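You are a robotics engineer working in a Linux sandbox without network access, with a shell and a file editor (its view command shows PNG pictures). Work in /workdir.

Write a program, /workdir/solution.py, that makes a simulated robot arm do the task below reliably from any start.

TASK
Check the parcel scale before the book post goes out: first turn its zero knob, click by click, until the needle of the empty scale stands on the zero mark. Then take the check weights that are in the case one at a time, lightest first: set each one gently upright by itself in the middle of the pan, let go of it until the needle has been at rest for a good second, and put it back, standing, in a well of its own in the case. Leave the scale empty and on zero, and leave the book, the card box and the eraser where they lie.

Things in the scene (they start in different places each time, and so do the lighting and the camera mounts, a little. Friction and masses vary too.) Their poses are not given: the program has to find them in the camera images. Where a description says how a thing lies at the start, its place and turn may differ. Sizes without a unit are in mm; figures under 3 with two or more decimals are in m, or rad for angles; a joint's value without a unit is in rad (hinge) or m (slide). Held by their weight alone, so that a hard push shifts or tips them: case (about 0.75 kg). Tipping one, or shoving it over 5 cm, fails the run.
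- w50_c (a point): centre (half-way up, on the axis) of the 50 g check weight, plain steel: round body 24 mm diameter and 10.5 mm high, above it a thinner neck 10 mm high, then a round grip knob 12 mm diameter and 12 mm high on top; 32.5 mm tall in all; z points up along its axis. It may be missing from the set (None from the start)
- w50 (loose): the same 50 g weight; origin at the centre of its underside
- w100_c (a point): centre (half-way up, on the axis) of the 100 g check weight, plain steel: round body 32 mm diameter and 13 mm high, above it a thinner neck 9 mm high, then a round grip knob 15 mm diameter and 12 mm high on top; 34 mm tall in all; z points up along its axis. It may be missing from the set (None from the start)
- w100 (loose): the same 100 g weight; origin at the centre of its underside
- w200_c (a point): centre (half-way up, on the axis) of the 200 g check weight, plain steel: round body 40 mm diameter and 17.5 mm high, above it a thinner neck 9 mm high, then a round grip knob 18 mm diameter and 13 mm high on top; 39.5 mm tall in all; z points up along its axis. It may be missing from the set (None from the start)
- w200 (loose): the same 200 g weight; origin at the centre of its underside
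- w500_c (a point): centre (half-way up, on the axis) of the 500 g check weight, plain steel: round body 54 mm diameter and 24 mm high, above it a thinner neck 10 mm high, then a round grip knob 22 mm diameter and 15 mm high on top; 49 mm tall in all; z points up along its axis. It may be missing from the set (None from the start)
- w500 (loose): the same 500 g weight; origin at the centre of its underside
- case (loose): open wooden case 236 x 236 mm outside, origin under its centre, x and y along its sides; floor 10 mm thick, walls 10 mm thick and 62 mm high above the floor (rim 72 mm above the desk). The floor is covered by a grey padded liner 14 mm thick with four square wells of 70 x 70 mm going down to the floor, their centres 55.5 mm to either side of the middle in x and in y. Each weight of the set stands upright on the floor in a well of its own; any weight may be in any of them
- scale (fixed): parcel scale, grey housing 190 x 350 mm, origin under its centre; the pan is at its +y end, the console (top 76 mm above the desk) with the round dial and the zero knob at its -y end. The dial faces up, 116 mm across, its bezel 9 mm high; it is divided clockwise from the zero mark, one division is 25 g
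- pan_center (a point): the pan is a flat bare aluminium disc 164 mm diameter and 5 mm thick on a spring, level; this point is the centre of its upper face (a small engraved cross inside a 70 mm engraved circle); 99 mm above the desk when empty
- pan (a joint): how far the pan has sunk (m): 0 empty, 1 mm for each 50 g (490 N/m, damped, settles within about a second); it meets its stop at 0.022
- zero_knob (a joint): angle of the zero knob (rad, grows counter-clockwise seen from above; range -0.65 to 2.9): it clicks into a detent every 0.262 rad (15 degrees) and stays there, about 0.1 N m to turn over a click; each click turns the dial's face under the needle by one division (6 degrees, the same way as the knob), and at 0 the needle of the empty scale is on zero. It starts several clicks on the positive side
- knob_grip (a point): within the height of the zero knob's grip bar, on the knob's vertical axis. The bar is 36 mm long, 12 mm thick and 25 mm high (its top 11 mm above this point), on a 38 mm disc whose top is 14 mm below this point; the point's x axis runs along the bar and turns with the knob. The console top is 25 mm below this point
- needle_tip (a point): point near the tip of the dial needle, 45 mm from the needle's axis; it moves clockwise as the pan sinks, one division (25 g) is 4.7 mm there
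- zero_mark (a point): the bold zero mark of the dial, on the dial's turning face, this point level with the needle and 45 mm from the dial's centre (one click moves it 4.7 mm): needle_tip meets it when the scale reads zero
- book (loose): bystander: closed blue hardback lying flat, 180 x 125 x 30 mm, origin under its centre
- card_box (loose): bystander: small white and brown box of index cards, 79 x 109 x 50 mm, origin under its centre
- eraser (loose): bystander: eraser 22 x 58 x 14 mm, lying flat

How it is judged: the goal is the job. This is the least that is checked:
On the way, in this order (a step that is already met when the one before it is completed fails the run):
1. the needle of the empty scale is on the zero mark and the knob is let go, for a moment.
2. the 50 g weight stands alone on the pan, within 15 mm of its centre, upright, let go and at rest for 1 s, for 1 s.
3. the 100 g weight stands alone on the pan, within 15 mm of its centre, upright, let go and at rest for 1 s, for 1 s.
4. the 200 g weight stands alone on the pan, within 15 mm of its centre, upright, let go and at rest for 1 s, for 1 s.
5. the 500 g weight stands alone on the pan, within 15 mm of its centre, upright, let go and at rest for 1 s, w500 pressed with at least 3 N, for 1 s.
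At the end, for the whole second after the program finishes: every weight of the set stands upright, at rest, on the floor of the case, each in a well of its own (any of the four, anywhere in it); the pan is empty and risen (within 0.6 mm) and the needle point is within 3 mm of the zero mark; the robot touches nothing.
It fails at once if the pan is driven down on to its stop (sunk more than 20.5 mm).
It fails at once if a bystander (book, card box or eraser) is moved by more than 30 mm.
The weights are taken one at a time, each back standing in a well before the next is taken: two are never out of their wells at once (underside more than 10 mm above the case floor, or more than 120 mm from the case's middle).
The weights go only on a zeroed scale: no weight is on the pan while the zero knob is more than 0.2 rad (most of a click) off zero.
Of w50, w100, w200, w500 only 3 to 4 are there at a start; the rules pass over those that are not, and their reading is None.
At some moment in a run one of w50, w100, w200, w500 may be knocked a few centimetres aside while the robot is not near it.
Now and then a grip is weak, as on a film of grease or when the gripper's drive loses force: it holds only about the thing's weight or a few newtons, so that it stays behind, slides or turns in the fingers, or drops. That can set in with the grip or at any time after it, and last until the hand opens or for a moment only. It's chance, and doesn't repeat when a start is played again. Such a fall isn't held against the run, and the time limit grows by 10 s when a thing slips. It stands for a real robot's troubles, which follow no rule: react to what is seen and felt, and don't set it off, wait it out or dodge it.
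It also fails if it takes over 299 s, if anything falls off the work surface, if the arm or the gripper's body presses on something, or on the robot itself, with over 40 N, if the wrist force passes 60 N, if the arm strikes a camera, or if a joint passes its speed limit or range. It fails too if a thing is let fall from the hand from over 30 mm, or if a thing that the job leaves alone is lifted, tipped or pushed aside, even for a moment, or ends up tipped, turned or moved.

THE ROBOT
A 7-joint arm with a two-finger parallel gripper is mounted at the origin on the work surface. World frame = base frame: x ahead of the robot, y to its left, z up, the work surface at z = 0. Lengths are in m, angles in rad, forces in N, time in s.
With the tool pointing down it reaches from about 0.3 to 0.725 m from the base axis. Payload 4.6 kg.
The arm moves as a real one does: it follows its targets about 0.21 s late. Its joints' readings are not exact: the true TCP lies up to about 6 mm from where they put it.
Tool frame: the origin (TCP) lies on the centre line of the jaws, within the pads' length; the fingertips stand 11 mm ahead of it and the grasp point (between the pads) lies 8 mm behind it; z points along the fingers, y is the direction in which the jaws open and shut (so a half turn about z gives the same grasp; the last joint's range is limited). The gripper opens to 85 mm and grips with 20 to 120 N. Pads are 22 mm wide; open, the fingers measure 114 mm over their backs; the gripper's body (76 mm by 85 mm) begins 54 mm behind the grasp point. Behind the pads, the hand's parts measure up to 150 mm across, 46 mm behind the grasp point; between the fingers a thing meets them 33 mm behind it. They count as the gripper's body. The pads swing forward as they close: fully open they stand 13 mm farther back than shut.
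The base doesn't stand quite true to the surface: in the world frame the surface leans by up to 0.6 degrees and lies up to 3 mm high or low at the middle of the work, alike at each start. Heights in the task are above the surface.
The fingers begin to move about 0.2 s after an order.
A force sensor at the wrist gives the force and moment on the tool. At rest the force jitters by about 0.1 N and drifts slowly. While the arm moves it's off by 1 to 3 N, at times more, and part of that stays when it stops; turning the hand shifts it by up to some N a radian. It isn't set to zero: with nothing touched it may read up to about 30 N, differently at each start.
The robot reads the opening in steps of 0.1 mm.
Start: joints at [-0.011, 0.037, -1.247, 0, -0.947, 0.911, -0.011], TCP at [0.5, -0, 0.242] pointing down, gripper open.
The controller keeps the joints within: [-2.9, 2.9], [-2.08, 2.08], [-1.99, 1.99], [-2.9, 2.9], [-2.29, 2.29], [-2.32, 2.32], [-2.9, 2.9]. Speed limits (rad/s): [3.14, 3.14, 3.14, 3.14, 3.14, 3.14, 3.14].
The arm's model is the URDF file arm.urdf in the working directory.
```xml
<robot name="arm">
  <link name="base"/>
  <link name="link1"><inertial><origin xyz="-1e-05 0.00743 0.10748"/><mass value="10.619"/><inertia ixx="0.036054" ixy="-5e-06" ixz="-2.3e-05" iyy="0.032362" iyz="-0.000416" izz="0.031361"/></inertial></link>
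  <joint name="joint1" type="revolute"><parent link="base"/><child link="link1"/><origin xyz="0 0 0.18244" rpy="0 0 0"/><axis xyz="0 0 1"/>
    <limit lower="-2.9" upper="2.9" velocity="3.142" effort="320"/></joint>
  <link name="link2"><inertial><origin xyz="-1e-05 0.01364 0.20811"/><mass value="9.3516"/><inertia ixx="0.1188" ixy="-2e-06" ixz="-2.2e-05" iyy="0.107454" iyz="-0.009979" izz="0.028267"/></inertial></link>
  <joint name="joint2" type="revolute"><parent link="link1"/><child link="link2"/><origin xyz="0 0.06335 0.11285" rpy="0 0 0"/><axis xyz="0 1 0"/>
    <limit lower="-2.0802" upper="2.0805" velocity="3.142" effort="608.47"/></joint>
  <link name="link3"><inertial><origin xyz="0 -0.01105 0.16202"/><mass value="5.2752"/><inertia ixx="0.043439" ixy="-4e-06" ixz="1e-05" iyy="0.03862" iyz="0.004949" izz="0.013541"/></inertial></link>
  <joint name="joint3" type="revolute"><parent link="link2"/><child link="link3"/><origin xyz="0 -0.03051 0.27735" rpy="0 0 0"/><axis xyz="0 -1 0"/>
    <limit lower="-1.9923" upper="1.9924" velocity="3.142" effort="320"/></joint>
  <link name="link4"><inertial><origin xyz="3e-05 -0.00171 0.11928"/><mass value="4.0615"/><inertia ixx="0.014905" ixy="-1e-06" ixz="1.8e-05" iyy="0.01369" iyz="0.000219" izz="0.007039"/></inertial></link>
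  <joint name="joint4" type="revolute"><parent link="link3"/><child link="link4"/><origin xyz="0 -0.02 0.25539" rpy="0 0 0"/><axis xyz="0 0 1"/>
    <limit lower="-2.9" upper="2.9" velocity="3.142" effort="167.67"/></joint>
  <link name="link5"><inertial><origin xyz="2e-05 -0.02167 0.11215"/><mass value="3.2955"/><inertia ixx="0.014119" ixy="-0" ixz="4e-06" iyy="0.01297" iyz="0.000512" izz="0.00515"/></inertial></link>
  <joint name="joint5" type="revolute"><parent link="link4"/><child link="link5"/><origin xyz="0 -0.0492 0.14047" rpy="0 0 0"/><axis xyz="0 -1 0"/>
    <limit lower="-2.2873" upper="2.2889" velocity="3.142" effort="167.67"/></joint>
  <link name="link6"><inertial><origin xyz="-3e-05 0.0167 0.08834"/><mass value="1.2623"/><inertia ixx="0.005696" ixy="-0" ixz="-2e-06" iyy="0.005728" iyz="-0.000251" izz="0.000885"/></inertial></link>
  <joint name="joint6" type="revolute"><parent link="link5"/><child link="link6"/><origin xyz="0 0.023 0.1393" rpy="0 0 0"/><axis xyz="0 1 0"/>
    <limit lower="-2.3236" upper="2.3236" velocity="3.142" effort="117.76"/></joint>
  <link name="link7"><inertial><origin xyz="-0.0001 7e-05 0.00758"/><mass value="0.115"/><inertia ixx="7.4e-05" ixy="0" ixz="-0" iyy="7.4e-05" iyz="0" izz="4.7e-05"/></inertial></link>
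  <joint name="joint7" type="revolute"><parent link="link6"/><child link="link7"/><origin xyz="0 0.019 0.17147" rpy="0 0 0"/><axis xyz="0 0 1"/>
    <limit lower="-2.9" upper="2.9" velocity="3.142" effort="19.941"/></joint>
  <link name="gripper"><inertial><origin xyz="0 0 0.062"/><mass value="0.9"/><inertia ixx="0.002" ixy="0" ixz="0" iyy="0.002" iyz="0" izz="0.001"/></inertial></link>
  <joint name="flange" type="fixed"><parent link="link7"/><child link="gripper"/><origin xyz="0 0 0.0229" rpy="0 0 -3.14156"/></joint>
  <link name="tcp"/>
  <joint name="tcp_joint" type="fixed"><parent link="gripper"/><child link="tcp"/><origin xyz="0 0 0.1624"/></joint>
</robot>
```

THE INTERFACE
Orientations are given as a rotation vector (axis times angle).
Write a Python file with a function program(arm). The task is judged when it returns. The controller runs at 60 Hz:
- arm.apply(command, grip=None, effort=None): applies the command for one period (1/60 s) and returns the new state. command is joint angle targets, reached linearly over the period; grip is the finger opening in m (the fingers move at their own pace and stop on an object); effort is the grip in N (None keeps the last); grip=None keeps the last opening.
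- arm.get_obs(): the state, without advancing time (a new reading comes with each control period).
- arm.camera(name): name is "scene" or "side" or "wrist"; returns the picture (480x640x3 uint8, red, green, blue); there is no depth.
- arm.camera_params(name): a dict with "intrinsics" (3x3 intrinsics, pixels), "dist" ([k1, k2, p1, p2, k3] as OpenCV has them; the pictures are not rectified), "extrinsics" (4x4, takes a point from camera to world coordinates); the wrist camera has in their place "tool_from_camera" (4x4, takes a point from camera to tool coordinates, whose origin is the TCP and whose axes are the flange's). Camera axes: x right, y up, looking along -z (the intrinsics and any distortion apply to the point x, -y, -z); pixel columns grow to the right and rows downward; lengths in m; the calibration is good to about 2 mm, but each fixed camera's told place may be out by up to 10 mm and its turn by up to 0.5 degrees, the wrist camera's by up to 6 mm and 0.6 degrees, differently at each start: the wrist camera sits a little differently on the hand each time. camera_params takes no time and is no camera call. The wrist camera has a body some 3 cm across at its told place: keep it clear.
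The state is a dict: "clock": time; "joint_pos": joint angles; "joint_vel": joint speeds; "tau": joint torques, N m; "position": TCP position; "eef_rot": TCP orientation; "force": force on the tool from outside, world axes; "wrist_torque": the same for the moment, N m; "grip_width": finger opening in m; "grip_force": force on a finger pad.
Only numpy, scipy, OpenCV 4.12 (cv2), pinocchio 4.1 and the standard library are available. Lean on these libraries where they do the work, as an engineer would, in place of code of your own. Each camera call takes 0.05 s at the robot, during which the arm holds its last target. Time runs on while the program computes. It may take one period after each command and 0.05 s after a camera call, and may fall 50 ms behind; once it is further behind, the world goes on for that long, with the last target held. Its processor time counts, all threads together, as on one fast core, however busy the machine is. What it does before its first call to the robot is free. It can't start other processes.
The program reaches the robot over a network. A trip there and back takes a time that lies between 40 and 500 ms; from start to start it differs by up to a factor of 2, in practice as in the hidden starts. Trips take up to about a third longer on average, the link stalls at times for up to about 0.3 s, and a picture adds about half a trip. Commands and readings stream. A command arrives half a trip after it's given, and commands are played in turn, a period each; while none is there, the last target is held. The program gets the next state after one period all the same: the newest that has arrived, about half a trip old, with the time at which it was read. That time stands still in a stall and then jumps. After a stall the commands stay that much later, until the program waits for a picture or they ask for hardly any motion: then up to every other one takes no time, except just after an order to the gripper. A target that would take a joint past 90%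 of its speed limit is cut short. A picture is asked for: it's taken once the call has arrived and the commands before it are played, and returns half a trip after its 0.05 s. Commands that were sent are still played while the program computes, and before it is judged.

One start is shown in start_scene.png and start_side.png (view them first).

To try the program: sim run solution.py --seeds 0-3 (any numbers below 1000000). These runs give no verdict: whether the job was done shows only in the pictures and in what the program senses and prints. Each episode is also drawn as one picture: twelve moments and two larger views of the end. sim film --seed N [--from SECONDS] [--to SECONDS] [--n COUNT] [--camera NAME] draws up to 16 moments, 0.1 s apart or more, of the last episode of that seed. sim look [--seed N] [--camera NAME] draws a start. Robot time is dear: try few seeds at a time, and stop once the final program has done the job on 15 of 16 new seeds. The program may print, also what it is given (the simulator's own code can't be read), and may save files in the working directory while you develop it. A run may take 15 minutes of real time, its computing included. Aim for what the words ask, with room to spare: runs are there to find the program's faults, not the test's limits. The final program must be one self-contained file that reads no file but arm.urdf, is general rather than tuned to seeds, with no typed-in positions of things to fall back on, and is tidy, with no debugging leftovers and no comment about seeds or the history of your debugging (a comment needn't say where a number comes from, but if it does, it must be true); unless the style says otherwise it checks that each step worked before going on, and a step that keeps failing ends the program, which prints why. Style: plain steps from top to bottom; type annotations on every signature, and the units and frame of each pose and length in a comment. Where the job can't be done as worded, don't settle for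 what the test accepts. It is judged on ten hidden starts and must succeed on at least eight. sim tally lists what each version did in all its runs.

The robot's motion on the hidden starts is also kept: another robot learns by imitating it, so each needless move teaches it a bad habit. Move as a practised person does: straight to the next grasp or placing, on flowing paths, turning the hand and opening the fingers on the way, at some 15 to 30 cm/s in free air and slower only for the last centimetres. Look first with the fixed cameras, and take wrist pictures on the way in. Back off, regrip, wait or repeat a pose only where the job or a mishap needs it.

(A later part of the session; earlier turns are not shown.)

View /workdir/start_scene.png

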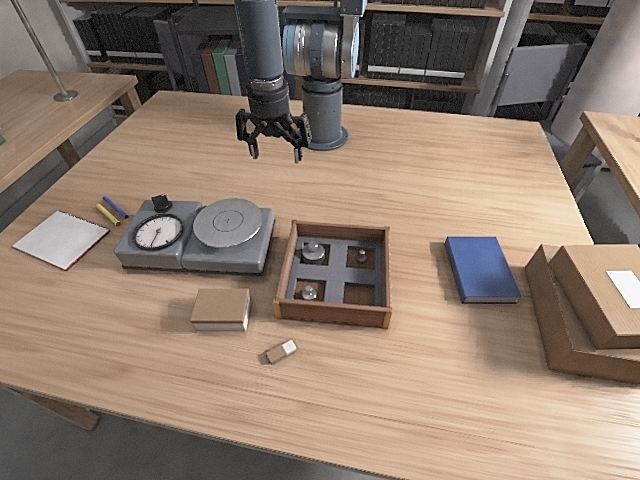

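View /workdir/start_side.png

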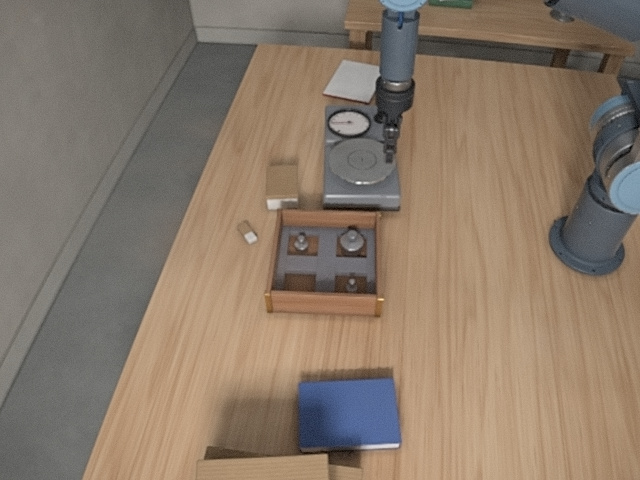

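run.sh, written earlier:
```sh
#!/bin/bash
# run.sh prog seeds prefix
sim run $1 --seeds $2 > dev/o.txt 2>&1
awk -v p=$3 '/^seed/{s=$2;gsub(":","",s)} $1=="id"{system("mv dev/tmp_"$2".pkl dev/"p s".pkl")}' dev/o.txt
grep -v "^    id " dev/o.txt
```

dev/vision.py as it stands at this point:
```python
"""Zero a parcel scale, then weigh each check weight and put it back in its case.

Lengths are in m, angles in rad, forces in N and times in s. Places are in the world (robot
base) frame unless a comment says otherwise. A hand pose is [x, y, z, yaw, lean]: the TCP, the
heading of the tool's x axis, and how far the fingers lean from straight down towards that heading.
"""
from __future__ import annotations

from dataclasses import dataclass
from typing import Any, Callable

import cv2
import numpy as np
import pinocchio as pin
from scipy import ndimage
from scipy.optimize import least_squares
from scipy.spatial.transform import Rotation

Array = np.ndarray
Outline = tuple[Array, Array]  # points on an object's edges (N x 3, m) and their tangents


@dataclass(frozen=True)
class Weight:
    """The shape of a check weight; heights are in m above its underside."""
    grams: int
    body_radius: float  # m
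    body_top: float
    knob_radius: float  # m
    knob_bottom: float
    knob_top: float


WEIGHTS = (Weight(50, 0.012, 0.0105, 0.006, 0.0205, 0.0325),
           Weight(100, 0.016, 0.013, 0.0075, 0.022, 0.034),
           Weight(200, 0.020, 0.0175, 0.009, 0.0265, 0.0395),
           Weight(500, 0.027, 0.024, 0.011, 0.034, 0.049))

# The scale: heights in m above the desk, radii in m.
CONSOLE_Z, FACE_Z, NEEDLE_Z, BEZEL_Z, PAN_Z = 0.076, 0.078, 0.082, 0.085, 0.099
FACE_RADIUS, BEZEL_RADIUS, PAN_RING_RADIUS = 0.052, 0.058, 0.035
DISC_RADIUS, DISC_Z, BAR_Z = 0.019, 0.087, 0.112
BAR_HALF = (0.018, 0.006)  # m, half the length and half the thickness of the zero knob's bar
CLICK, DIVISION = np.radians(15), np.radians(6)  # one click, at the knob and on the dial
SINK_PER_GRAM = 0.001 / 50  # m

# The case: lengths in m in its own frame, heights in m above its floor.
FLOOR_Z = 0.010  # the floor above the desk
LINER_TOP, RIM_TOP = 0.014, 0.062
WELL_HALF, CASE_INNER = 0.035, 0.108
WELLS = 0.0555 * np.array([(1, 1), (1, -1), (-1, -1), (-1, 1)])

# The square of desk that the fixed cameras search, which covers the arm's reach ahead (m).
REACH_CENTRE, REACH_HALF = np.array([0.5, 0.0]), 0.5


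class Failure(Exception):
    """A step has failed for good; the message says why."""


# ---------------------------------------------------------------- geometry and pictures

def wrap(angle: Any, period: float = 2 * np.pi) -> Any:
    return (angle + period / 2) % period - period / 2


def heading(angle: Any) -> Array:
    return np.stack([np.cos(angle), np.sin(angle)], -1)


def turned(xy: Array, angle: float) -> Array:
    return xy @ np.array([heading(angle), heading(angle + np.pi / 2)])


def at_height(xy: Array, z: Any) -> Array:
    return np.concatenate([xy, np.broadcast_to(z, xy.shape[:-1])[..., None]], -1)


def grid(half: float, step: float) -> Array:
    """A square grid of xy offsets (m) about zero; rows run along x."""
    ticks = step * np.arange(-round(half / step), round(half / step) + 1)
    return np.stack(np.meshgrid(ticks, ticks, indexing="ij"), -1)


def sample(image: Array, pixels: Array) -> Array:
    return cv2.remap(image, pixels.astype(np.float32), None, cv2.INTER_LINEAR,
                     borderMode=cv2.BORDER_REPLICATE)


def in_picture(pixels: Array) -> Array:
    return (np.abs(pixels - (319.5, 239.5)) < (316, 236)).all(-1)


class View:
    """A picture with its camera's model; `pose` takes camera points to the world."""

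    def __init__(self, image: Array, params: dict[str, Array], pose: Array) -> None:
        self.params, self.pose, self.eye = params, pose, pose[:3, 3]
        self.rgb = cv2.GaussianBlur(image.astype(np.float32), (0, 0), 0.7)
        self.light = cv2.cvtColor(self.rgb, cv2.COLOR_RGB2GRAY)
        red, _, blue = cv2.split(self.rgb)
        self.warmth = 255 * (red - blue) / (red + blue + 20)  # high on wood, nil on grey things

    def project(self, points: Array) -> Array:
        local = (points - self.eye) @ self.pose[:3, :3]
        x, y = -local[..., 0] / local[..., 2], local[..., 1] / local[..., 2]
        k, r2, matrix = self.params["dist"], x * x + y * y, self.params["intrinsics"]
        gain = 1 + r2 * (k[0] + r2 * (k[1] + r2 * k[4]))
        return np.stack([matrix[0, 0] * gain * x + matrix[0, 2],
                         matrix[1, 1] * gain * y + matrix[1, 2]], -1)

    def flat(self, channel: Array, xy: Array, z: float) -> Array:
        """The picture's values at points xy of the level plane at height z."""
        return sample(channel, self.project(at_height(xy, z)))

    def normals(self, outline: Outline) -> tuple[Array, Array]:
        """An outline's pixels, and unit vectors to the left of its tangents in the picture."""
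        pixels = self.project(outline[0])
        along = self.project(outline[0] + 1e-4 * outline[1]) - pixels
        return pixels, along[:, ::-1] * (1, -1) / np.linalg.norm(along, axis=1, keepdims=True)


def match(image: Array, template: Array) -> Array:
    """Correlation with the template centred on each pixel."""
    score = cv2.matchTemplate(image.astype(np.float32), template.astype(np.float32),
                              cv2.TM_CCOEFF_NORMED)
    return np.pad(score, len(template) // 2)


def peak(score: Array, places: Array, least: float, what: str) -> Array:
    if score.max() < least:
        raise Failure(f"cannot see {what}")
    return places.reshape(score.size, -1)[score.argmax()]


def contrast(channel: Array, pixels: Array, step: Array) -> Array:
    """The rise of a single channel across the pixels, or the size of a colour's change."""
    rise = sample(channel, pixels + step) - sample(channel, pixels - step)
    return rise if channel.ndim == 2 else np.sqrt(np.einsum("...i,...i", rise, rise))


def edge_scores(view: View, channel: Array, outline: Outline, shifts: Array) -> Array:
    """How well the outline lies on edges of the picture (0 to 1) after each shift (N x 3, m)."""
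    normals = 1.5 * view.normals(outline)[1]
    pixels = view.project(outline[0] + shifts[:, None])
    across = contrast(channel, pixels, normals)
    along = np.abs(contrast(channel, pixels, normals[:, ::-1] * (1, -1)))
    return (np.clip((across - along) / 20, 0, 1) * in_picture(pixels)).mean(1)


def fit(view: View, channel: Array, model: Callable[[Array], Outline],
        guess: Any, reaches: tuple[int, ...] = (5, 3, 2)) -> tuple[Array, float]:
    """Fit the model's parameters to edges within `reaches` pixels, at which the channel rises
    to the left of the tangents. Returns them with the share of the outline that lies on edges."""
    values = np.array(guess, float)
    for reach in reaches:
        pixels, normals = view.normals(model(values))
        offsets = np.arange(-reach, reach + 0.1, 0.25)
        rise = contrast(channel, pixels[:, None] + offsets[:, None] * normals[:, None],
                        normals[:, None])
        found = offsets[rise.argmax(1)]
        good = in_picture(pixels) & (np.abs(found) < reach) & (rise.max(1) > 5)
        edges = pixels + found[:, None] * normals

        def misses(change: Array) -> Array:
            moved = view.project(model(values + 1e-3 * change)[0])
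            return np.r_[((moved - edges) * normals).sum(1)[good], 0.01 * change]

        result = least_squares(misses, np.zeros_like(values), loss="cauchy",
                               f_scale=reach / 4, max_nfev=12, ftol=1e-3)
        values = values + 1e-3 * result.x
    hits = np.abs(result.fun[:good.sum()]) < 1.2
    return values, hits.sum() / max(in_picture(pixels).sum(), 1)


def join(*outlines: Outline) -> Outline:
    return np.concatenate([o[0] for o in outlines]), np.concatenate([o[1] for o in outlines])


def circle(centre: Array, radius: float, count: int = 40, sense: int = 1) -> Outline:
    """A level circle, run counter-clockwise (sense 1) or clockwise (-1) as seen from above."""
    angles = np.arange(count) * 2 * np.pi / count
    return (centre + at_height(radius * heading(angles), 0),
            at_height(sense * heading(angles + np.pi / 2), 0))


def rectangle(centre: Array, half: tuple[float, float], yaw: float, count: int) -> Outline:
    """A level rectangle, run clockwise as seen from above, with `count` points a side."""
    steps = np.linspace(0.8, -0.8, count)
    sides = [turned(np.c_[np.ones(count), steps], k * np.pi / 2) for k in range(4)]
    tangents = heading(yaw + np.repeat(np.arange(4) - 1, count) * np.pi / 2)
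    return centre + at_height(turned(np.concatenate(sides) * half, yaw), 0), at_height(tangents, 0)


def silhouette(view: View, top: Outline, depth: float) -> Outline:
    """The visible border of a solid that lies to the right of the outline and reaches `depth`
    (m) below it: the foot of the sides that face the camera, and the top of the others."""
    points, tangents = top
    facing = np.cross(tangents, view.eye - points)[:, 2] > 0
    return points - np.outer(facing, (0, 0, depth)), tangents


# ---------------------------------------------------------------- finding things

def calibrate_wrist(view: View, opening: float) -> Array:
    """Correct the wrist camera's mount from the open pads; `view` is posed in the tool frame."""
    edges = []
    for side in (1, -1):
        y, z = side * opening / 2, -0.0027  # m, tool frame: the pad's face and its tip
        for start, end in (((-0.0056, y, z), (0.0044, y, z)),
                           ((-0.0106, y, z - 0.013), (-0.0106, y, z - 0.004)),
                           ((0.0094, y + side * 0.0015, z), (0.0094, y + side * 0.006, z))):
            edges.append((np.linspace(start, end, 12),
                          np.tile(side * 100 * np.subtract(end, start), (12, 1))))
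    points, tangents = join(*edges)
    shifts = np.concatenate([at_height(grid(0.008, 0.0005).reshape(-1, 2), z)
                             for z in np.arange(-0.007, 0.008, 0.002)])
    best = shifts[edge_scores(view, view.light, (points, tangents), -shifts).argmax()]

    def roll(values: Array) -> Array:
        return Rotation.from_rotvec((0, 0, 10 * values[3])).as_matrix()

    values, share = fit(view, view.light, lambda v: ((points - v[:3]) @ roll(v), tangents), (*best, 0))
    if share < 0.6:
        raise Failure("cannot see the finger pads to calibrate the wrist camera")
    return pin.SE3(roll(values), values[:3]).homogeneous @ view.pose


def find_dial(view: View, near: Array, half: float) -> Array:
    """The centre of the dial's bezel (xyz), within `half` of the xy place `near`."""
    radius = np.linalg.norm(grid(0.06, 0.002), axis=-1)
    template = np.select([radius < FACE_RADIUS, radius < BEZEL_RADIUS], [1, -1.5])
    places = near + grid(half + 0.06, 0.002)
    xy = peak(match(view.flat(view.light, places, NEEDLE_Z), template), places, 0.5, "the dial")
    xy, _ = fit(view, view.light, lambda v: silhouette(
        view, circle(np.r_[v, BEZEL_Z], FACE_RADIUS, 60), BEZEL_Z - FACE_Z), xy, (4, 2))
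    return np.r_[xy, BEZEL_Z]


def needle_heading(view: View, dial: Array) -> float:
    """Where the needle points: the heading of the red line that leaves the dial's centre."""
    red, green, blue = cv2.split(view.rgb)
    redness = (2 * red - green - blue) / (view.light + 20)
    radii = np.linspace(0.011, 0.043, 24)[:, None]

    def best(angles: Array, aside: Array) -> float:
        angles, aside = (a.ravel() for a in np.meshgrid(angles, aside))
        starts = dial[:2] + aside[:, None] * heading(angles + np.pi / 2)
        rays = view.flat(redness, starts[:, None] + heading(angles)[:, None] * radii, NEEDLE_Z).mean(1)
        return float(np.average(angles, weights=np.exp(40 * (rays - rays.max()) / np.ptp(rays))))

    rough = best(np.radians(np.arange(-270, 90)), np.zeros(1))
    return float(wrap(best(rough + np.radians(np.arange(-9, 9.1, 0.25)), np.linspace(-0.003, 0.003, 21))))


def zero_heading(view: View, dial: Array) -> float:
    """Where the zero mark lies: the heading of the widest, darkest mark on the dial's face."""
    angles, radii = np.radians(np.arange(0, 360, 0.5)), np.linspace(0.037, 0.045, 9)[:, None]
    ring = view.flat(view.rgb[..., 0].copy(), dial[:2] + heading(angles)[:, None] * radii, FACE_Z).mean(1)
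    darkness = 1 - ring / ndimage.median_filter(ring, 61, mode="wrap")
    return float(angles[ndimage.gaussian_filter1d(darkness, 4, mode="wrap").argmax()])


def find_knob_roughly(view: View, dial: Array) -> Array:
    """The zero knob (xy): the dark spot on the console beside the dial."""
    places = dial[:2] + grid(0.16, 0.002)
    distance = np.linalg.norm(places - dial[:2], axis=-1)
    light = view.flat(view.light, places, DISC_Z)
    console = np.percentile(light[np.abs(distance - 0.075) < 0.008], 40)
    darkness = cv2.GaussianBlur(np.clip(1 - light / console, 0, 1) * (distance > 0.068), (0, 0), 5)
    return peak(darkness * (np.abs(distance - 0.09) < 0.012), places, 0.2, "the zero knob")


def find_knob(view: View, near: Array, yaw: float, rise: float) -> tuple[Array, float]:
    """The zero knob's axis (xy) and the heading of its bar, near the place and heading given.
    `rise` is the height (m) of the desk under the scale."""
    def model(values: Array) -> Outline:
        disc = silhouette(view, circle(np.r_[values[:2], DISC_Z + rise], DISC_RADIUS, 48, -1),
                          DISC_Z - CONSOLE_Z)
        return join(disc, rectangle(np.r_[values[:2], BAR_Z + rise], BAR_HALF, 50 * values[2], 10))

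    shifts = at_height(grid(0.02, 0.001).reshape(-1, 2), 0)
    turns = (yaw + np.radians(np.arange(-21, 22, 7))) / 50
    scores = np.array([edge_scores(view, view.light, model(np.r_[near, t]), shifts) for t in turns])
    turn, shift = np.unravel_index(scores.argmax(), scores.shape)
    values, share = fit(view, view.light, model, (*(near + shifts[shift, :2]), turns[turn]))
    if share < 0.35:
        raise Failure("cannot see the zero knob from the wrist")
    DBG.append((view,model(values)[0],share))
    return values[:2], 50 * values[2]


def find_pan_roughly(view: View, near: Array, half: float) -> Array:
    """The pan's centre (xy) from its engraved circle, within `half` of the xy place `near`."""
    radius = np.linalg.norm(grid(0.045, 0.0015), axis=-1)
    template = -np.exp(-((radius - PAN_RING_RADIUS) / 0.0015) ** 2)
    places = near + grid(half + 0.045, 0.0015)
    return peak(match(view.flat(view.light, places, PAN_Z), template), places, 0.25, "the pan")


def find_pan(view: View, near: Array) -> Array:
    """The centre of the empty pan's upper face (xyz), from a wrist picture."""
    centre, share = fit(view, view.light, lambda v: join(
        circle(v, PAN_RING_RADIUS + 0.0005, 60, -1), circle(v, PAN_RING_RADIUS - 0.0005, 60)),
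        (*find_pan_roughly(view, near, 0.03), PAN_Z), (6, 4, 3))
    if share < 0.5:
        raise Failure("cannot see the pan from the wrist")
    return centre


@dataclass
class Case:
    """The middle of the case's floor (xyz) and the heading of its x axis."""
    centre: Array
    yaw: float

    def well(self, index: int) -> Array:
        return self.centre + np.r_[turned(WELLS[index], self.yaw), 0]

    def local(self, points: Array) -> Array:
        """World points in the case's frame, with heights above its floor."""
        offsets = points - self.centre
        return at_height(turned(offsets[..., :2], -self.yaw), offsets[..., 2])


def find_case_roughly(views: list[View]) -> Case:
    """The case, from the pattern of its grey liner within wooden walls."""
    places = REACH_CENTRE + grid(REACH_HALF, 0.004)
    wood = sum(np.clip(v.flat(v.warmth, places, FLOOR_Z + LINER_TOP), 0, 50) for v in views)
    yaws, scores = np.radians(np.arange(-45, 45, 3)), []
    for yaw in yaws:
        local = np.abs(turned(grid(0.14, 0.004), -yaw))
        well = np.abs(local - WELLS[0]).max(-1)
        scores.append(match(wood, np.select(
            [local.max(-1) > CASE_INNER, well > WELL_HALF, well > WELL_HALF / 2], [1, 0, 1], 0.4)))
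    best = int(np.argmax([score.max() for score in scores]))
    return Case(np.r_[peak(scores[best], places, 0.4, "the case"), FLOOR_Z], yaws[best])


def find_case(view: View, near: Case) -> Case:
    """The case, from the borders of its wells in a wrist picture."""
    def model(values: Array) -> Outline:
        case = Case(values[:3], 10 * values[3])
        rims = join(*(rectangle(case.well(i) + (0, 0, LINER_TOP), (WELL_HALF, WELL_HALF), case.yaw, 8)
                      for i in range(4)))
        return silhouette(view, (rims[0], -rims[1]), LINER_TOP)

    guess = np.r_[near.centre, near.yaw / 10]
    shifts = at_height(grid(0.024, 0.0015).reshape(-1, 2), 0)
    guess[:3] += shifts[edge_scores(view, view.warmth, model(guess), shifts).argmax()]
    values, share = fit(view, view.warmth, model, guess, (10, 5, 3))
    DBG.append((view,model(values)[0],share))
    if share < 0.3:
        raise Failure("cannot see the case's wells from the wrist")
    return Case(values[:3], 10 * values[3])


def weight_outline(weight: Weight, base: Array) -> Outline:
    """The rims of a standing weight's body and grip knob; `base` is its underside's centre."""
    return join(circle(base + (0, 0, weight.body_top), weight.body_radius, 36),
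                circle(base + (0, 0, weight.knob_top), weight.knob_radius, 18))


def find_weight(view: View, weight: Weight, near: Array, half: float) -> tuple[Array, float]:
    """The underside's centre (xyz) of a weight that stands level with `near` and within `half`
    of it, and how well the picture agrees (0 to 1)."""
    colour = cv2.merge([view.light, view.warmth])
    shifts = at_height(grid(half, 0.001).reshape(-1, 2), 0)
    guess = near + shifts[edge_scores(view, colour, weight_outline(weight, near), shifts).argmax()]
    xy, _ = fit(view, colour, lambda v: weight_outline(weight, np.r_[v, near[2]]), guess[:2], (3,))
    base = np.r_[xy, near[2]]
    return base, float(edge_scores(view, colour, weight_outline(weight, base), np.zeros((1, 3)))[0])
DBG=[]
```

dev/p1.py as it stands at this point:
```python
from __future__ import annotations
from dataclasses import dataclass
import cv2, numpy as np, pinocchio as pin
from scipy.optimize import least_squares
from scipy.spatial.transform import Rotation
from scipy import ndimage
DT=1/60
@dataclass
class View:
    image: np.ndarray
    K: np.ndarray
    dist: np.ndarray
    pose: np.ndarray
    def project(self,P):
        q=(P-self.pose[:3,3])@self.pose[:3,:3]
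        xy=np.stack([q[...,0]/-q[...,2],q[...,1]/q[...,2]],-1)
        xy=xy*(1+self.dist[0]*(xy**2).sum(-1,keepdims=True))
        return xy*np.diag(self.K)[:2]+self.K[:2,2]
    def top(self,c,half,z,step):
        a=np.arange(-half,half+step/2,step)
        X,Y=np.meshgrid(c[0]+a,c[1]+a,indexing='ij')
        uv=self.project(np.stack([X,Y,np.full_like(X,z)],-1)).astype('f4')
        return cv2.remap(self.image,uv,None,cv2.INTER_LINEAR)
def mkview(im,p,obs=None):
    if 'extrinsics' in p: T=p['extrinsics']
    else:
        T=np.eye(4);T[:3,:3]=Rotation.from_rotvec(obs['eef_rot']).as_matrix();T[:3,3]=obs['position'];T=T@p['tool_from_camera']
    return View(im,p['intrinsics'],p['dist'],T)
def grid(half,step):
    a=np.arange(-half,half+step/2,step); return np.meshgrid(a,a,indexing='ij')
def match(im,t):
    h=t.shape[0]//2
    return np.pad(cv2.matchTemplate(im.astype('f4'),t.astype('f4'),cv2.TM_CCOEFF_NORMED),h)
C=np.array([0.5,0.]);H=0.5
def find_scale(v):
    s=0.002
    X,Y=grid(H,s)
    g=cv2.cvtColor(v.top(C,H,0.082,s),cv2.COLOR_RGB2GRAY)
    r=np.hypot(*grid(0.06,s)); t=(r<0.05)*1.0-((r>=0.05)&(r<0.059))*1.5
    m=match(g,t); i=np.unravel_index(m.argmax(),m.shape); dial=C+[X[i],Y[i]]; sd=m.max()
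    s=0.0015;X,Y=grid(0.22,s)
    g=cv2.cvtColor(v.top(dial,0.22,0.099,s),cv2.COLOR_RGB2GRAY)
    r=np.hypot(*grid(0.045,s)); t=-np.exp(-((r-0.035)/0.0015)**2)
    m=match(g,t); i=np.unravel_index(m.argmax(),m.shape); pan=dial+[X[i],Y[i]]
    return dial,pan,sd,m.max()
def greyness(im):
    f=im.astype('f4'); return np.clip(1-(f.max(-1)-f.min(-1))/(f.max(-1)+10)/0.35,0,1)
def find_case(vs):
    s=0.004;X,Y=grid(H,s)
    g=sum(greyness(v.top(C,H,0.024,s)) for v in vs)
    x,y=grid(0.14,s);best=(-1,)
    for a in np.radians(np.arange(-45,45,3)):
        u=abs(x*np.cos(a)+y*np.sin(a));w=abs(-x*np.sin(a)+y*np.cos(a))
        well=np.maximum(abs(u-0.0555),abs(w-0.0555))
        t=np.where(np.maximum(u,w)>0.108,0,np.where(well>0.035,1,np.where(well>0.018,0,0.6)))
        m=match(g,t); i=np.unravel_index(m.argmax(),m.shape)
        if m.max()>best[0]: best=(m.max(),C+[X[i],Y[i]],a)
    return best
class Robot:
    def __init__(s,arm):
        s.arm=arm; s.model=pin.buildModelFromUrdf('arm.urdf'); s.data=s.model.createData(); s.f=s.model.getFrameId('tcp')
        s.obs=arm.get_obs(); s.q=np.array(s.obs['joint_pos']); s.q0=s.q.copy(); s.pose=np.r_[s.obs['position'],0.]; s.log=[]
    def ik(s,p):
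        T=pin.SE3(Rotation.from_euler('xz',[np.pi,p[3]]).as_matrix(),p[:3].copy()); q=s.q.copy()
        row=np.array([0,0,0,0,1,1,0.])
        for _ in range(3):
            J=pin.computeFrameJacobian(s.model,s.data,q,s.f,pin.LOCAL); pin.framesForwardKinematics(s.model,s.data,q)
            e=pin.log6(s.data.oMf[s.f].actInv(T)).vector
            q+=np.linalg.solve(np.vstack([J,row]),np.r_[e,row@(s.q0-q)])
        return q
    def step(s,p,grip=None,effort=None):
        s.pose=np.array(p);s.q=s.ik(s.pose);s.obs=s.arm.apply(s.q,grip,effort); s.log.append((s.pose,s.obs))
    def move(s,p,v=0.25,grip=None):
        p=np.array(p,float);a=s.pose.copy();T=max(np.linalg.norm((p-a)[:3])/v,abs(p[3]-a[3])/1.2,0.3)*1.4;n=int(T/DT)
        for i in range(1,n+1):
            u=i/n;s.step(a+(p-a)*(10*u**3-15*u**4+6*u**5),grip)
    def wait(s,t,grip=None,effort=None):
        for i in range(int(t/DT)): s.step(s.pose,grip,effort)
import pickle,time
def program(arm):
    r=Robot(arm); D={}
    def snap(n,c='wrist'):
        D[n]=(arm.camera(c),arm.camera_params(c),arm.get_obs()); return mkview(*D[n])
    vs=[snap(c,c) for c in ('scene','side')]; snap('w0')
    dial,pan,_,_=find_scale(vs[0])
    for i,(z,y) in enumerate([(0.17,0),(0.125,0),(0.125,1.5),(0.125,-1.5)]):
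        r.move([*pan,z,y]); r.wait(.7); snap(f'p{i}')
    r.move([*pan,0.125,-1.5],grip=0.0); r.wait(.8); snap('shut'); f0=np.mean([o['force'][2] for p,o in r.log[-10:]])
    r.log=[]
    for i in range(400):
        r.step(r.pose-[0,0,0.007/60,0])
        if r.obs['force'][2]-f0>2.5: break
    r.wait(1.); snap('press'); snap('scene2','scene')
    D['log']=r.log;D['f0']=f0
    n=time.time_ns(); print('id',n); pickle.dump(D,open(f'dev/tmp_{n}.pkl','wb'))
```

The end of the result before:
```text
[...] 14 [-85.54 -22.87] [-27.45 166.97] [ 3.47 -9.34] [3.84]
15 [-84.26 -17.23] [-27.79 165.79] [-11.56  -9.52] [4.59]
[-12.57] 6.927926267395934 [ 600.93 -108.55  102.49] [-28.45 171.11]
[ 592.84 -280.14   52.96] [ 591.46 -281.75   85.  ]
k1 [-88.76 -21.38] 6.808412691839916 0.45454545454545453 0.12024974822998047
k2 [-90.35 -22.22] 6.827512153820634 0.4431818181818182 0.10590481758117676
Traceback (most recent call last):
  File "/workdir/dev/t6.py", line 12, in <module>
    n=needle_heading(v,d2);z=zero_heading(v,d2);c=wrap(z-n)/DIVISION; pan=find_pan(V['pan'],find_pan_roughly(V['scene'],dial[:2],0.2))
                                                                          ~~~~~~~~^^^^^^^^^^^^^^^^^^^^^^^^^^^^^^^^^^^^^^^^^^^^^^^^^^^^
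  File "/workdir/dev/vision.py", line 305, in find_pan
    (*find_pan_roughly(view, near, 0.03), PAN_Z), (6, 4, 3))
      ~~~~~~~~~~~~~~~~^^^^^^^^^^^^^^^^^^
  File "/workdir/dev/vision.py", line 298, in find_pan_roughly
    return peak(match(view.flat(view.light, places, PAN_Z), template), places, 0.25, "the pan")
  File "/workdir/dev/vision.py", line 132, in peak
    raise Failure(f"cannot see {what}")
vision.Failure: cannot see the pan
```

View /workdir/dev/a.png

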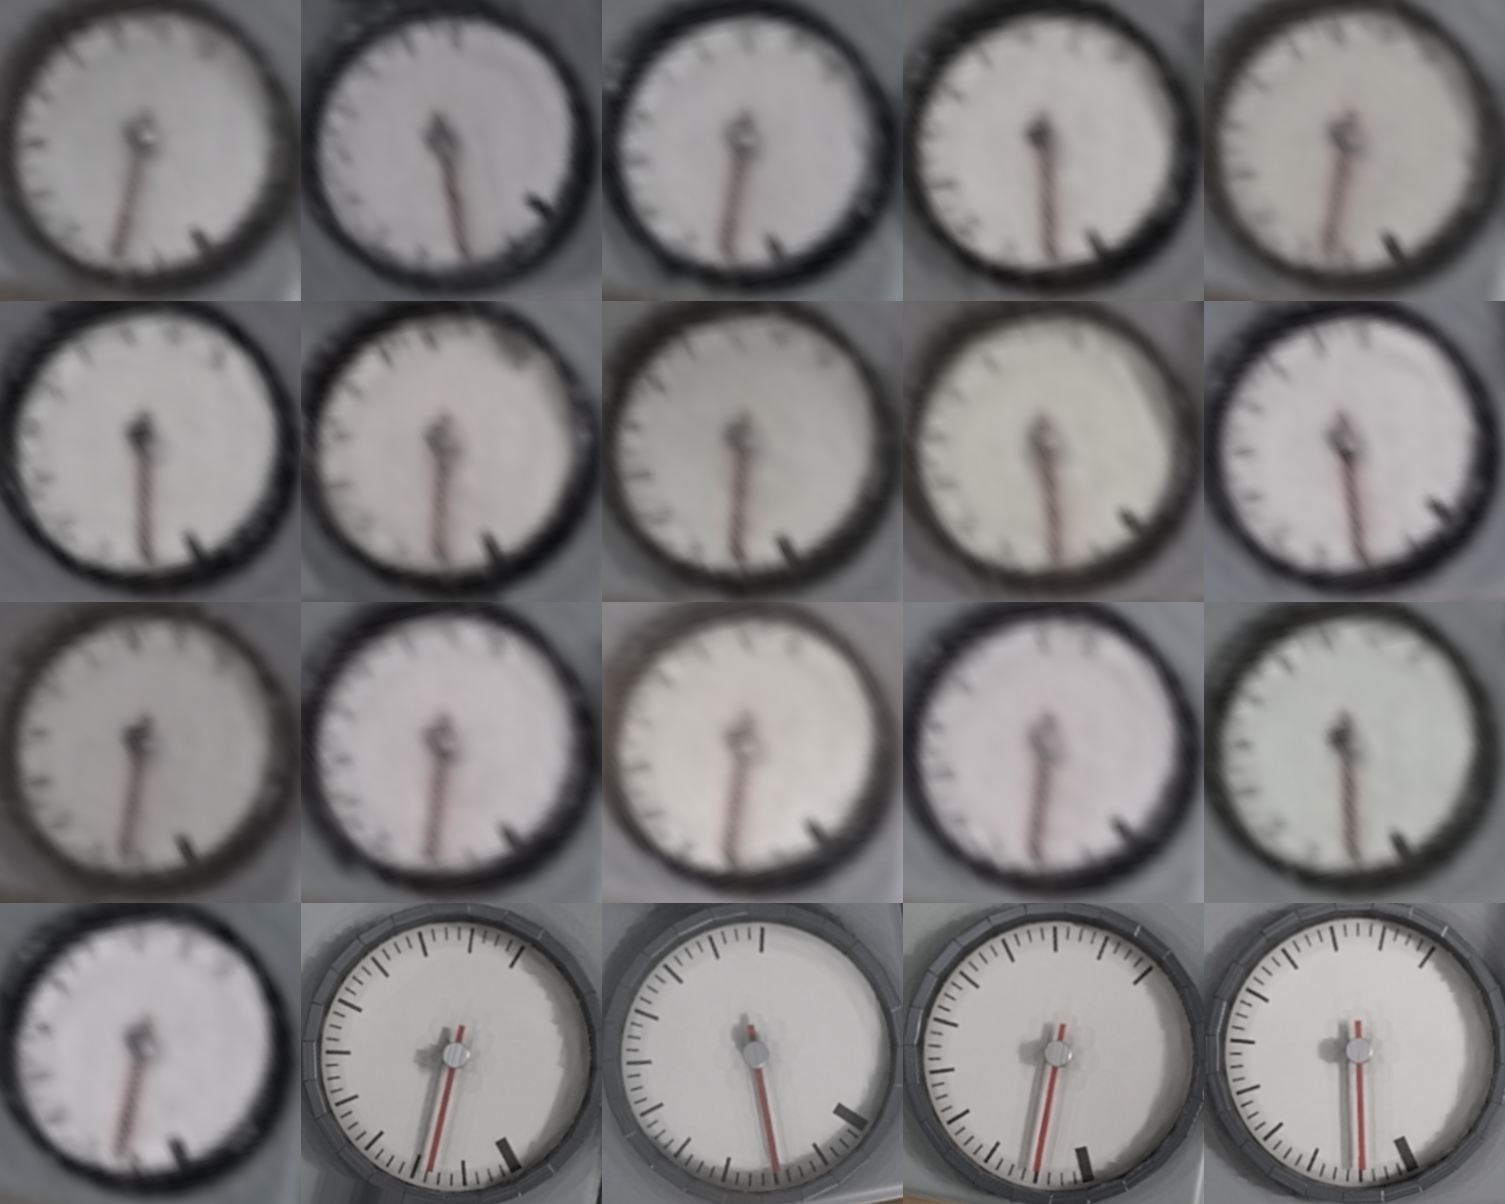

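```bash
cd /workdir; python3 - <<'E'
s=open('dev/vision.py').read()
s=s.replace("0.052, 0.058, 0.035","0.053, 0.058, 0.035")
s=s.replace('''    radius = np.linalg.norm(grid(0.045, 0.0015), axis=-1)
    template = -np.exp(-((radius - PAN_RING_RADIUS) / 0.0015) ** 2)
    places = near + grid(half + 0.045, 0.0015)
    return peak(match(view.flat(view.light, places, PAN_Z), template), places, 0.25, "the pan")
''','''    radius = np.linalg.norm(grid(0.045, 0.0015), axis=-1)
    template = np.exp(-((radius - PAN_RING_RADIUS) / 0.0015) ** 2)
    places = near + grid(half + 0.045, 0.0015)
    lines = cv2.morphologyEx(view.flat(view.light, places, PAN_Z), cv2.MORPH_BLACKHAT, np.ones((5, 5)))
    return peak(match(np.minimum(lines, 30), template), places, 0.25, "the pan")
''')
s=s.replace('''yaw: float, rise: float) -> tuple[Array, float]:
    """The zero knob's axis (xy) and the heading of its bar, near the place and heading given.
    `rise` is the height (m) of the desk under the scale."""
    def model(values: Array) -> Outline:
        disc = silhouette(view, circle(np.r_[values[:2], DISC_Z + rise], DISC_RADIUS, 48, -1),
                          DISC_Z - CONSOLE_Z)
        return join(disc, rectangle(np.r_[values[:2], BAR_Z + rise], BAR_HALF, 50 * values[2], 10))
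''','''yaw: float) -> tuple[Array, float]:
    """The centre of the top of the zero knob's bar (xyz) and the bar's heading, near the xy
    place and the heading given."""
    def model(values: Array) -> Outline:
        disc = circle(values[:3] + (0, 0, DISC_Z - BAR_Z), DISC_RADIUS, 48, -1)
        return join(silhouette(view, disc, DISC_Z - CONSOLE_Z),
                    rectangle(values[:3], BAR_HALF, 50 * values[3], 10))
''').replace("model(np.r_[near, t])","model(np.r_[near, BAR_Z, t])").replace("(*(near + shifts[shift, :2]), turns[turn])","(*(near + shifts[shift, :2]), BAR_Z, turns[turn])").replace("return values[:2], 50 * values[2]","return values[:3], 50 * values[3]").replace("share < 0.35","share < 0.25")
s=s.replace("DBG=[]\n","").replace("    DBG.append((view,model(values)[0],share))\n","")
s+='''

def find_weights(view: View, case: Case) -> dict[Weight, int]:
    """Which weight stands in which well."""
    found: dict[Weight, int] = {}
    for well in range(4):
        for weight in reversed(WEIGHTS):  # a big weight's knob can pass for a small one's body
            room = WELL_HALF - weight.body_radius
            if weight not in found and find_weight(view, weight, case.well(well), 1.4 * room)[1] > STANDING:
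                found[weight] = well
                break
    return found


# ---------------------------------------------------------------- the robot

class Robot:
    """The arm, moved along smoothed straight legs between hand poses."""

    def __init__(self, arm: Any) -> None:
        self.arm = arm
        self.model = pin.buildModelFromUrdf("arm.urdf")
        self.data = self.model.createData()
        self.tcp = self.model.getFrameId("tcp")
        self.state = arm.get_obs()
        self.joints = np.array(self.state["joint_pos"])
        self.posture = self.joints.copy()
        tool = self.tool().rotation
        self.pose = np.r_[self.state["position"], np.arctan2(tool[1, 0], tool[0, 0]), 0]
        params = arm.camera_params("wrist")
        self.mount = calibrate_wrist(View(arm.camera("wrist"), params, params["tool_from_camera"]),
                                     self.state["grip_width"])

    def tool(self) -> pin.SE3:
        return pin.SE3(pin.exp3(np.array(self.state["eef_rot"])), np.array(self.state["position"]))

    def step(self, pose: Array) -> None:
        """Command a hand pose for one period; the spare joint keeps the wrist's start posture."""
        turn = Rotation.from_euler("xyz", (np.pi, -pose[4], pose[3])).as_matrix()
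        goal, wrist = pin.SE3(turn, pose[:3].copy()), np.array([0, 0, 0, 0, 1, 1, 0])
        joints = self.joints.copy()
        for _ in range(3):
            jacobian = pin.computeFrameJacobian(self.model, self.data, joints, self.tcp, pin.LOCAL)
            error = pin.log6(self.data.oMf[self.tcp].actInv(goal)).vector
            joints += np.linalg.solve(np.vstack([jacobian, wrist]),
                                      np.r_[error, wrist @ (self.posture - joints)])
        if np.linalg.norm(error) > 1e-3 or (np.abs(joints) > self.model.upperPositionLimit - 0.02).any():
            raise Failure(f"the hand pose {pose.round(3)} is out of reach")
        self.pose, self.joints = pose, joints
        self.state = self.arm.apply(joints)

    def fingers(self, opening: float) -> None:
        self.state = self.arm.apply(self.joints, opening, GRIP_FORCE)

    def go(self, *legs: tuple[Array, float], stop: Callable[[], bool] | None = None,
           turn_rate: float = 1.5) -> bool:
        """Pass through the legs' (hand pose, speed in m/s) without a halt. False if stopped."""
        path = [self.pose]
        for pose, speed in legs:
            change = pose - path[-1]
            seconds = max(np.linalg.norm(change[:3]) / speed, np.abs(change[3:]).max() / turn_rate)
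            path.extend(np.linspace(path[-1], pose, int(seconds * RATE) + 2)[1:])
        window = np.hanning(int(BLEND * RATE) | 1)
        half = len(window) // 2
        padded = np.pad(path, ((half, half), (0, 0)), "edge")
        for pose in ndimage.convolve1d(padded, window / window.sum(), axis=0, mode="nearest")[2:-1]:
            self.step(pose)
            if stop is not None and stop():
                return False
        return True

    def wait(self, seconds: float, until: Callable[[], bool] = lambda: False) -> bool:
        """Hold the pose for the time, or until the condition is met (then True)."""
        for _ in range(round(seconds * RATE)):
            if until():
                return True
            self.step(self.pose)
        return until()

    def settle(self, within: float = 0.0015) -> None:
        """Let the arm catch up with its target, to `within` m."""
        self.wait(1.2, lambda: np.linalg.norm(self.state["position"] - self.pose[:3]) < within
                  and abs(self.state["joint_pos"][6] - self.joints[6]) < 0.015)

    def look(self, name: str = "wrist") -> View:
        params = self.arm.camera_params(name)
        if name != "wrist":
            view = View(self.arm.camera(name), params, params["extrinsics"])
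            self.state = self.arm.get_obs()
            return view
        self.settle(0.003)
        image = self.arm.camera(name)
        self.state = self.arm.get_obs()
        return View(image, params, self.tool().homogeneous @ self.mount)

    def grasp(self, thickness: float) -> bool:
        """Shut the fingers; True if they hold something of that thickness (m)."""
        self.fingers(0.0)
        self.wait(2.0, lambda: self.state["grip_force"] > GRIP_FORCE / 2
                  or self.state["grip_width"] < thickness - 0.004)
        self.wait(0.1)
        return abs(self.state["grip_width"] - thickness) < 0.003

    def release(self, opening: float) -> None:
        self.fingers(opening)
        if not self.wait(2.0, lambda: self.state["grip_width"] > opening - 0.005):
            raise Failure("the fingers do not open")

    def nearest_yaw(self, yaw: float, period: float) -> float:
        """Of the headings yaw + k * period, the one that takes the least turning."""
        return float(self.pose[3] + wrap(yaw - self.pose[3], period))


def raised(pose: Array, height: float) -> Array:
    return pose + (0, 0, height, 0, 0)


def with_z(pose: Array, z: float) -> Array:
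    return raised(pose, z - pose[2])


# ---------------------------------------------------------------- the zero knob

def clicks_off_zero(view: View, dial: Array) -> float:
    """How many clicks the knob has to turn clockwise to bring the zero mark under the needle."""
    return wrap(zero_heading(view, dial) - needle_heading(view, dial)) / DIVISION


def turn_knob(robot: Robot, near: Array, needle: float, clicks: int) -> None:
    """Turn the knob near the xy place back to zero, where its bar is parallel to the needle."""
    bar = needle + clicks * CLICK
    if bar > np.arctan2(near[1], near[0]) + WRIST_TURN:
        needle, bar = needle - np.pi, bar - np.pi
    opening = 2 * BAR_HALF[1] + 0.03
    robot.fingers(opening)
    robot.go((np.r_[near, BAR_Z + 0.045, bar, 0], FAST))
    top, bar = find_knob(robot.look(), near, bar)
    clicks = round((bar - needle) / CLICK)
    hold = np.r_[top[:2], top[2] - 0.017 + TIP, bar, 0]
    robot.go((raised(hold, 0.022), MEDIUM), (hold, SLOW))
    if robot.grasp(2 * BAR_HALF[1]):
        robot.go((hold - (0, 0, 0, clicks * CLICK, 0), SLOW), turn_rate=3 * CLICK)
        robot.settle()
    robot.release(opening)


def zero_scale(robot: Robot, scene: View, dial: Array, pan_xy: Array, case: Case) -> Array:
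    """Bring the needle on to the zero mark. Returns the pan's centre (xyz), seen on the way."""
    knob = find_knob_roughly(scene, dial)
    needle, clicks = needle_heading(scene, dial), round(clicks_off_zero(scene, dial))
    lookout = np.r_[(dial[:2] + pan_xy) / 2 - 0.03 * heading(needle), 0.21, needle, 0]
    for _ in range(TRIES):
        turn_knob(robot, knob, needle, clicks)
        robot.go((raised(robot.pose, 0.04), MEDIUM), (lookout, FAST))
        view = robot.look()
        pan = find_pan(view, pan_xy)
        off = clicks_off_zero(view, find_dial(view, dial[:2], 0.03, pan[2] - PAN_Z))
        print("off", off)
        clicks = round(off)
        if clicks == 0:
            return pan
    raise Failure(f"the needle is still {clicks} divisions off zero")


# ---------------------------------------------------------------- the weights

def opening_for(weight: Weight) -> float:
    return 2 * weight.knob_radius + 0.016


def grip_pose(weight: Weight, base: Array, yaw: float, lean: float) -> Array:
    """The hand pose that holds the knob of a weight whose underside's centre is `base`."""
    return np.r_[base[:2], base[2] + weight.knob_bottom - 0.002 + TIP, yaw, lean]


def wall_clearance(case: Case, pose: Array, opening: float) -> float:
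    """The least gap (m) between the open fingers and the case's walls."""
    turn = Rotation.from_euler("xyz", (np.pi, -pose[4], pose[3]))
    finger = np.linspace(*FINGER_BACK, 12) + (0, opening / 2, 0)
    points = np.concatenate([finger * (x, y, 1) for x in (1, -1) for y in (1, -1)])
    local = case.local(pose[:3] + turn.apply(points))
    aside = np.abs(np.abs(local[:, :2]).max(1) - CASE_INNER - 0.005) - 0.005
    above = local[:, 2] - RIM_TOP
    inner = np.where(np.abs(case.local(pose[:3])[:2]).max() < CASE_INNER, 1, -1)
    aside = inner * (CASE_INNER + 0.005 - np.abs(local[:, :2]).max(1)) - 0.005
    return float(np.maximum(aside, above).min())


def choose_grip(robot: Robot, case: Case, weight: Weight, base: Array) -> Array:
    """The grip pose that clears the case's walls with the least turning and leaning."""
    poses = [grip_pose(weight, base, robot.pose[3] + turn, lean)
             for turn in np.radians(np.arange(-90, 91, 15)) for lean in np.radians((0, 10, -10, 20, -20))]
    return min(poses, key=lambda p: abs(p[3] - robot.pose[3]) + 2 * abs(p[4])
               - 1000 * min(wall_clearance(case, p, opening_for(weight)), 0.004))


def survey(robot: Robot, case: Case) -> tuple[Case, dict[Weight, int]]:
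    """Look down on the whole case, with the jaws already along one of its diagonals."""
    yaw = robot.nearest_yaw(case.yaw + np.pi / 4, np.pi / 2)
    lookout = np.r_[case.centre[:2] - 0.012 * heading(yaw), 0.24, yaw, 0]
    robot.go((with_z(robot.pose, max(robot.pose[2], 0.09)), FAST), (lookout, FAST))
    view = robot.look()
    case = find_case(view, case)
    return case, find_weights(view, case)


def carry(robot: Robot, weight: Weight, start: Array, goal: Array, clear: float) -> None:
    """Take the held weight from base `start` to base `goal`, its underside at `clear` between."""
    offset = robot.pose - np.r_[start, 0, 0]
    way = goal[:2] - start[:2]
    corner = way * min(0.03 / np.linalg.norm(way), 0.5)
    legs = [(np.r_[start[:2], start[2] + 0.006], SLOW),
            (np.r_[start[:2], max(clear - 0.03, start[2] + 0.012)], FAST),
            (np.r_[start[:2] + corner, clear], FAST), (np.r_[goal[:2] - corner, clear], FAST),
            (np.r_[goal[:2], max(clear - 0.03, goal[2] + 0.016)], FAST),
            (np.r_[goal[:2], goal[2] + 0.016], MEDIUM), (goal, GENTLE)]
    if not robot.go(*((np.r_[place, 0, 0] + offset, speed) for place, speed in legs),
                    stop=lambda: robot.state["grip_width"] < 2 * weight.knob_radius - 0.004):
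        robot.wait(1.5); robot.look(); robot.look("scene"); robot.look("side")
        raise Failure("slipped")
    robot.settle(0.0007)


def watch_needle(robot: Robot, dial: Array) -> float:
    """Wait until the needle has been at rest for REST seconds; returns its heading."""
    start = since = robot.state["clock"]
    resting = np.inf
    while robot.state["clock"] < start + 10:
        robot.wait(0.3)
        needle = needle_heading(robot.look("scene"), dial)
        print("  needle", round(np.degrees(needle), 1))
        if not abs(needle - resting) < DIVISION / 2:
            resting, since = needle, robot.state["clock"]
        elif robot.state["clock"] - since > REST:
            return needle
    raise Failure("the needle does not come to rest")


def check_weight(robot: Robot, weight: Weight, well: int, case: Case, pan: Array, dial: Array) -> Case:
    opening = opening_for(weight)
    robot.fingers(opening)
    hover = np.r_[case.well(well)[:2], 0.11, robot.nearest_yaw(case.yaw + np.pi / 4, np.pi / 2), 0]
    robot.go((with_z(robot.pose, max(robot.pose[2], 0.08)), FAST), (hover, FAST))
    view = robot.look()
    case = find_case(view, case)
    base, score = find_weight(view, weight, case.well(well), 1.4 * (WELL_HALF - weight.body_radius))
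    hold = choose_grip(robot, case, weight, base)
    print(weight.grams, base.round(4), (1000*(case.local(base)[:2]-WELLS[well])).round(1), round(score,2), hold.round(3), wall_clearance(case, hold, opening))
    robot.go((raised(hold, 0.05), FAST), (raised(hold, 0.015), MEDIUM), (hold, SLOW))
    if not robot.grasp(2 * weight.knob_radius):
        raise Failure("missed")
    robot.look()
    loaded = pan - (0, 0, weight.grams * SINK_PER_GRAM)
    carry(robot, weight, base, loaded, pan[2] + 0.022)
    robot.look()
    robot.release(opening + 0.008)
    watch_needle(robot, dial)
    base, score = find_weight(robot.look(), weight, loaded, 0.012)
    print("  on pan", (1000*(base - loaded)).round(1), score)
    if not robot.grasp(2 * weight.knob_radius):
        raise Failure("missed")
    carry(robot, weight, loaded, case.well(well), pan[2] + 0.022)
    robot.look()
    robot.release(opening)
    return case


def check_scale(robot: Robot) -> None:
    scene = robot.look("scene")
    dial = find_dial(scene, REACH_CENTRE, REACH_HALF, 0.0)
    pan_xy = find_pan_roughly(scene, dial[:2], 0.2)
    case = find_case_roughly([scene, robot.look("side")])

    pan = zero_scale(robot, scene, dial, pan_xy, case)
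    print(pan)
    case, wells = survey(robot, case)
    print({w.grams: i for w, i in wells.items()})
    for weight in WEIGHTS:
        if weight in wells:
            case = check_weight(robot, weight, wells[weight], case, pan, dial)
    case, wells = survey(robot, case)
    print({w.grams: i for w, i in wells.items()})


def program(arm: Any) -> None:
    try:
        check_scale(Robot(arm))
    except Failure as failure:
        print(f"Stopped: {failure}")
'''
s=s.replace('''

class Failure''','''
# The hand, in m in the tool frame: the shut fingertips ahead of the TCP, and the two ends of the
# edge of a finger's back, with y counted from its pad's face.
TIP = 0.011
FINGER_BACK = ((0.011, 0.0145, TIP), (0.014, 0.033, TIP - 0.048))
WRIST_TURN = 2.75  # rad, how far the hand may turn from the arm's own heading
GRIP_FORCE = 30.0  # N

RATE = 60  # control periods a second
FAST, MEDIUM, SLOW, GENTLE = 0.27, 0.15, 0.06, 0.03  # m/s
BLEND = 0.4  # s over which a path's starts, stops and corners are rounded
REST = 2.0  # s for which the needle must stand still
STANDING = 0.66  # the least agreement with the picture of a weight that stands there
TRIES = 4


class Failure''',1)
s=s.replace('''half: float) -> Array:
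    """The centre of the dial's bezel (xyz), within `half` of the xy place `near`."""''','''half: float, desk: float) -> Array:
    """The point of the desk (xyz, at height `desk`) under the dial's centre, within `half` of
    the xy place `near`."""''').replace("view.flat(view.light, places, NEEDLE_Z)","view.flat(view.light, places, desk + NEEDLE_Z)").replace("np.r_[v, BEZEL_Z]","np.r_[v, desk + BEZEL_Z]").replace("return np.r_[xy, BEZEL_Z]","return np.r_[xy, desk]").replace("* radii, NEEDLE_Z)","* radii, dial[2] + NEEDLE_Z)").replace("* radii, FACE_Z)","* radii, dial[2] + FACE_Z)")
open('solution.py','w').write(s)
E
cat > dev/wrap.py <<'E'

import pickle as _pk, time as _tm, traceback as _tb
_program=program
class _Rec:
    def __init__(s,arm): s.a=arm; s.log=[]; s.pics=[]; s.g=None
    def apply(s,q,grip=None,effort=None):
        if grip is not None: s.g=grip
        if '_hook' in globals(): grip=_hook(s,grip)
        o=s.a.apply(q,grip,effort); s.log.append((np.array(q),s.g,o)); return o
    def get_obs(s): return s.a.get_obs()
    def camera_params(s,n): return s.a.camera_params(n)
    def camera(s,n):
        im=s.a.camera(n); s.pics.append((n,im,s.a.camera_params(n),s.a.get_obs())); return im
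def program(arm):
    r=_Rec(arm)
    try: _program(r)
    except Exception: print(_tb.format_exc())
    n=_tm.time_ns(); print('id',n); _pk.dump({'log':r.log,'pics':r.pics},open(f'dev/tmp_{n}.pkl','wb'))
E
cat > dev/go.sh <<'E'
#!/bin/bash
cat solution.py $3 dev/wrap.py > dev/rec.py; dev/run.sh dev/rec.py $1 $2
E
chmod +x dev/go.sh; dev/go.sh 0-1 c
```

```text
seed 0: ran (2.08 s, 0.17 s of it while the program computed)
  peaks (forces smoothed over 0.04 s; joint_speed as a share of its limit): {'wrist_N': 0.1, 'joint_speed': 0.0}
  printed:
    Stopped: the hand pose [0.5   0.    0.242 0.    0.   ] is out of reach
seed 1: ran (1.97 s, 0.17 s of it while the program computed)
  peaks (forces smoothed over 0.04 s; joint_speed as a share of its limit): {'wrist_N': 0.1, 'joint_speed': 0.0}
  printed:
    Stopped: the hand pose [ 0.5    0.     0.242 -0.     0.   ] is out of reach
seed 0 drawn, picture: /workdir/pics/film_27_0.png
seed 1 drawn, picture: /workdir/pics/film_27_1.png
2 run
```

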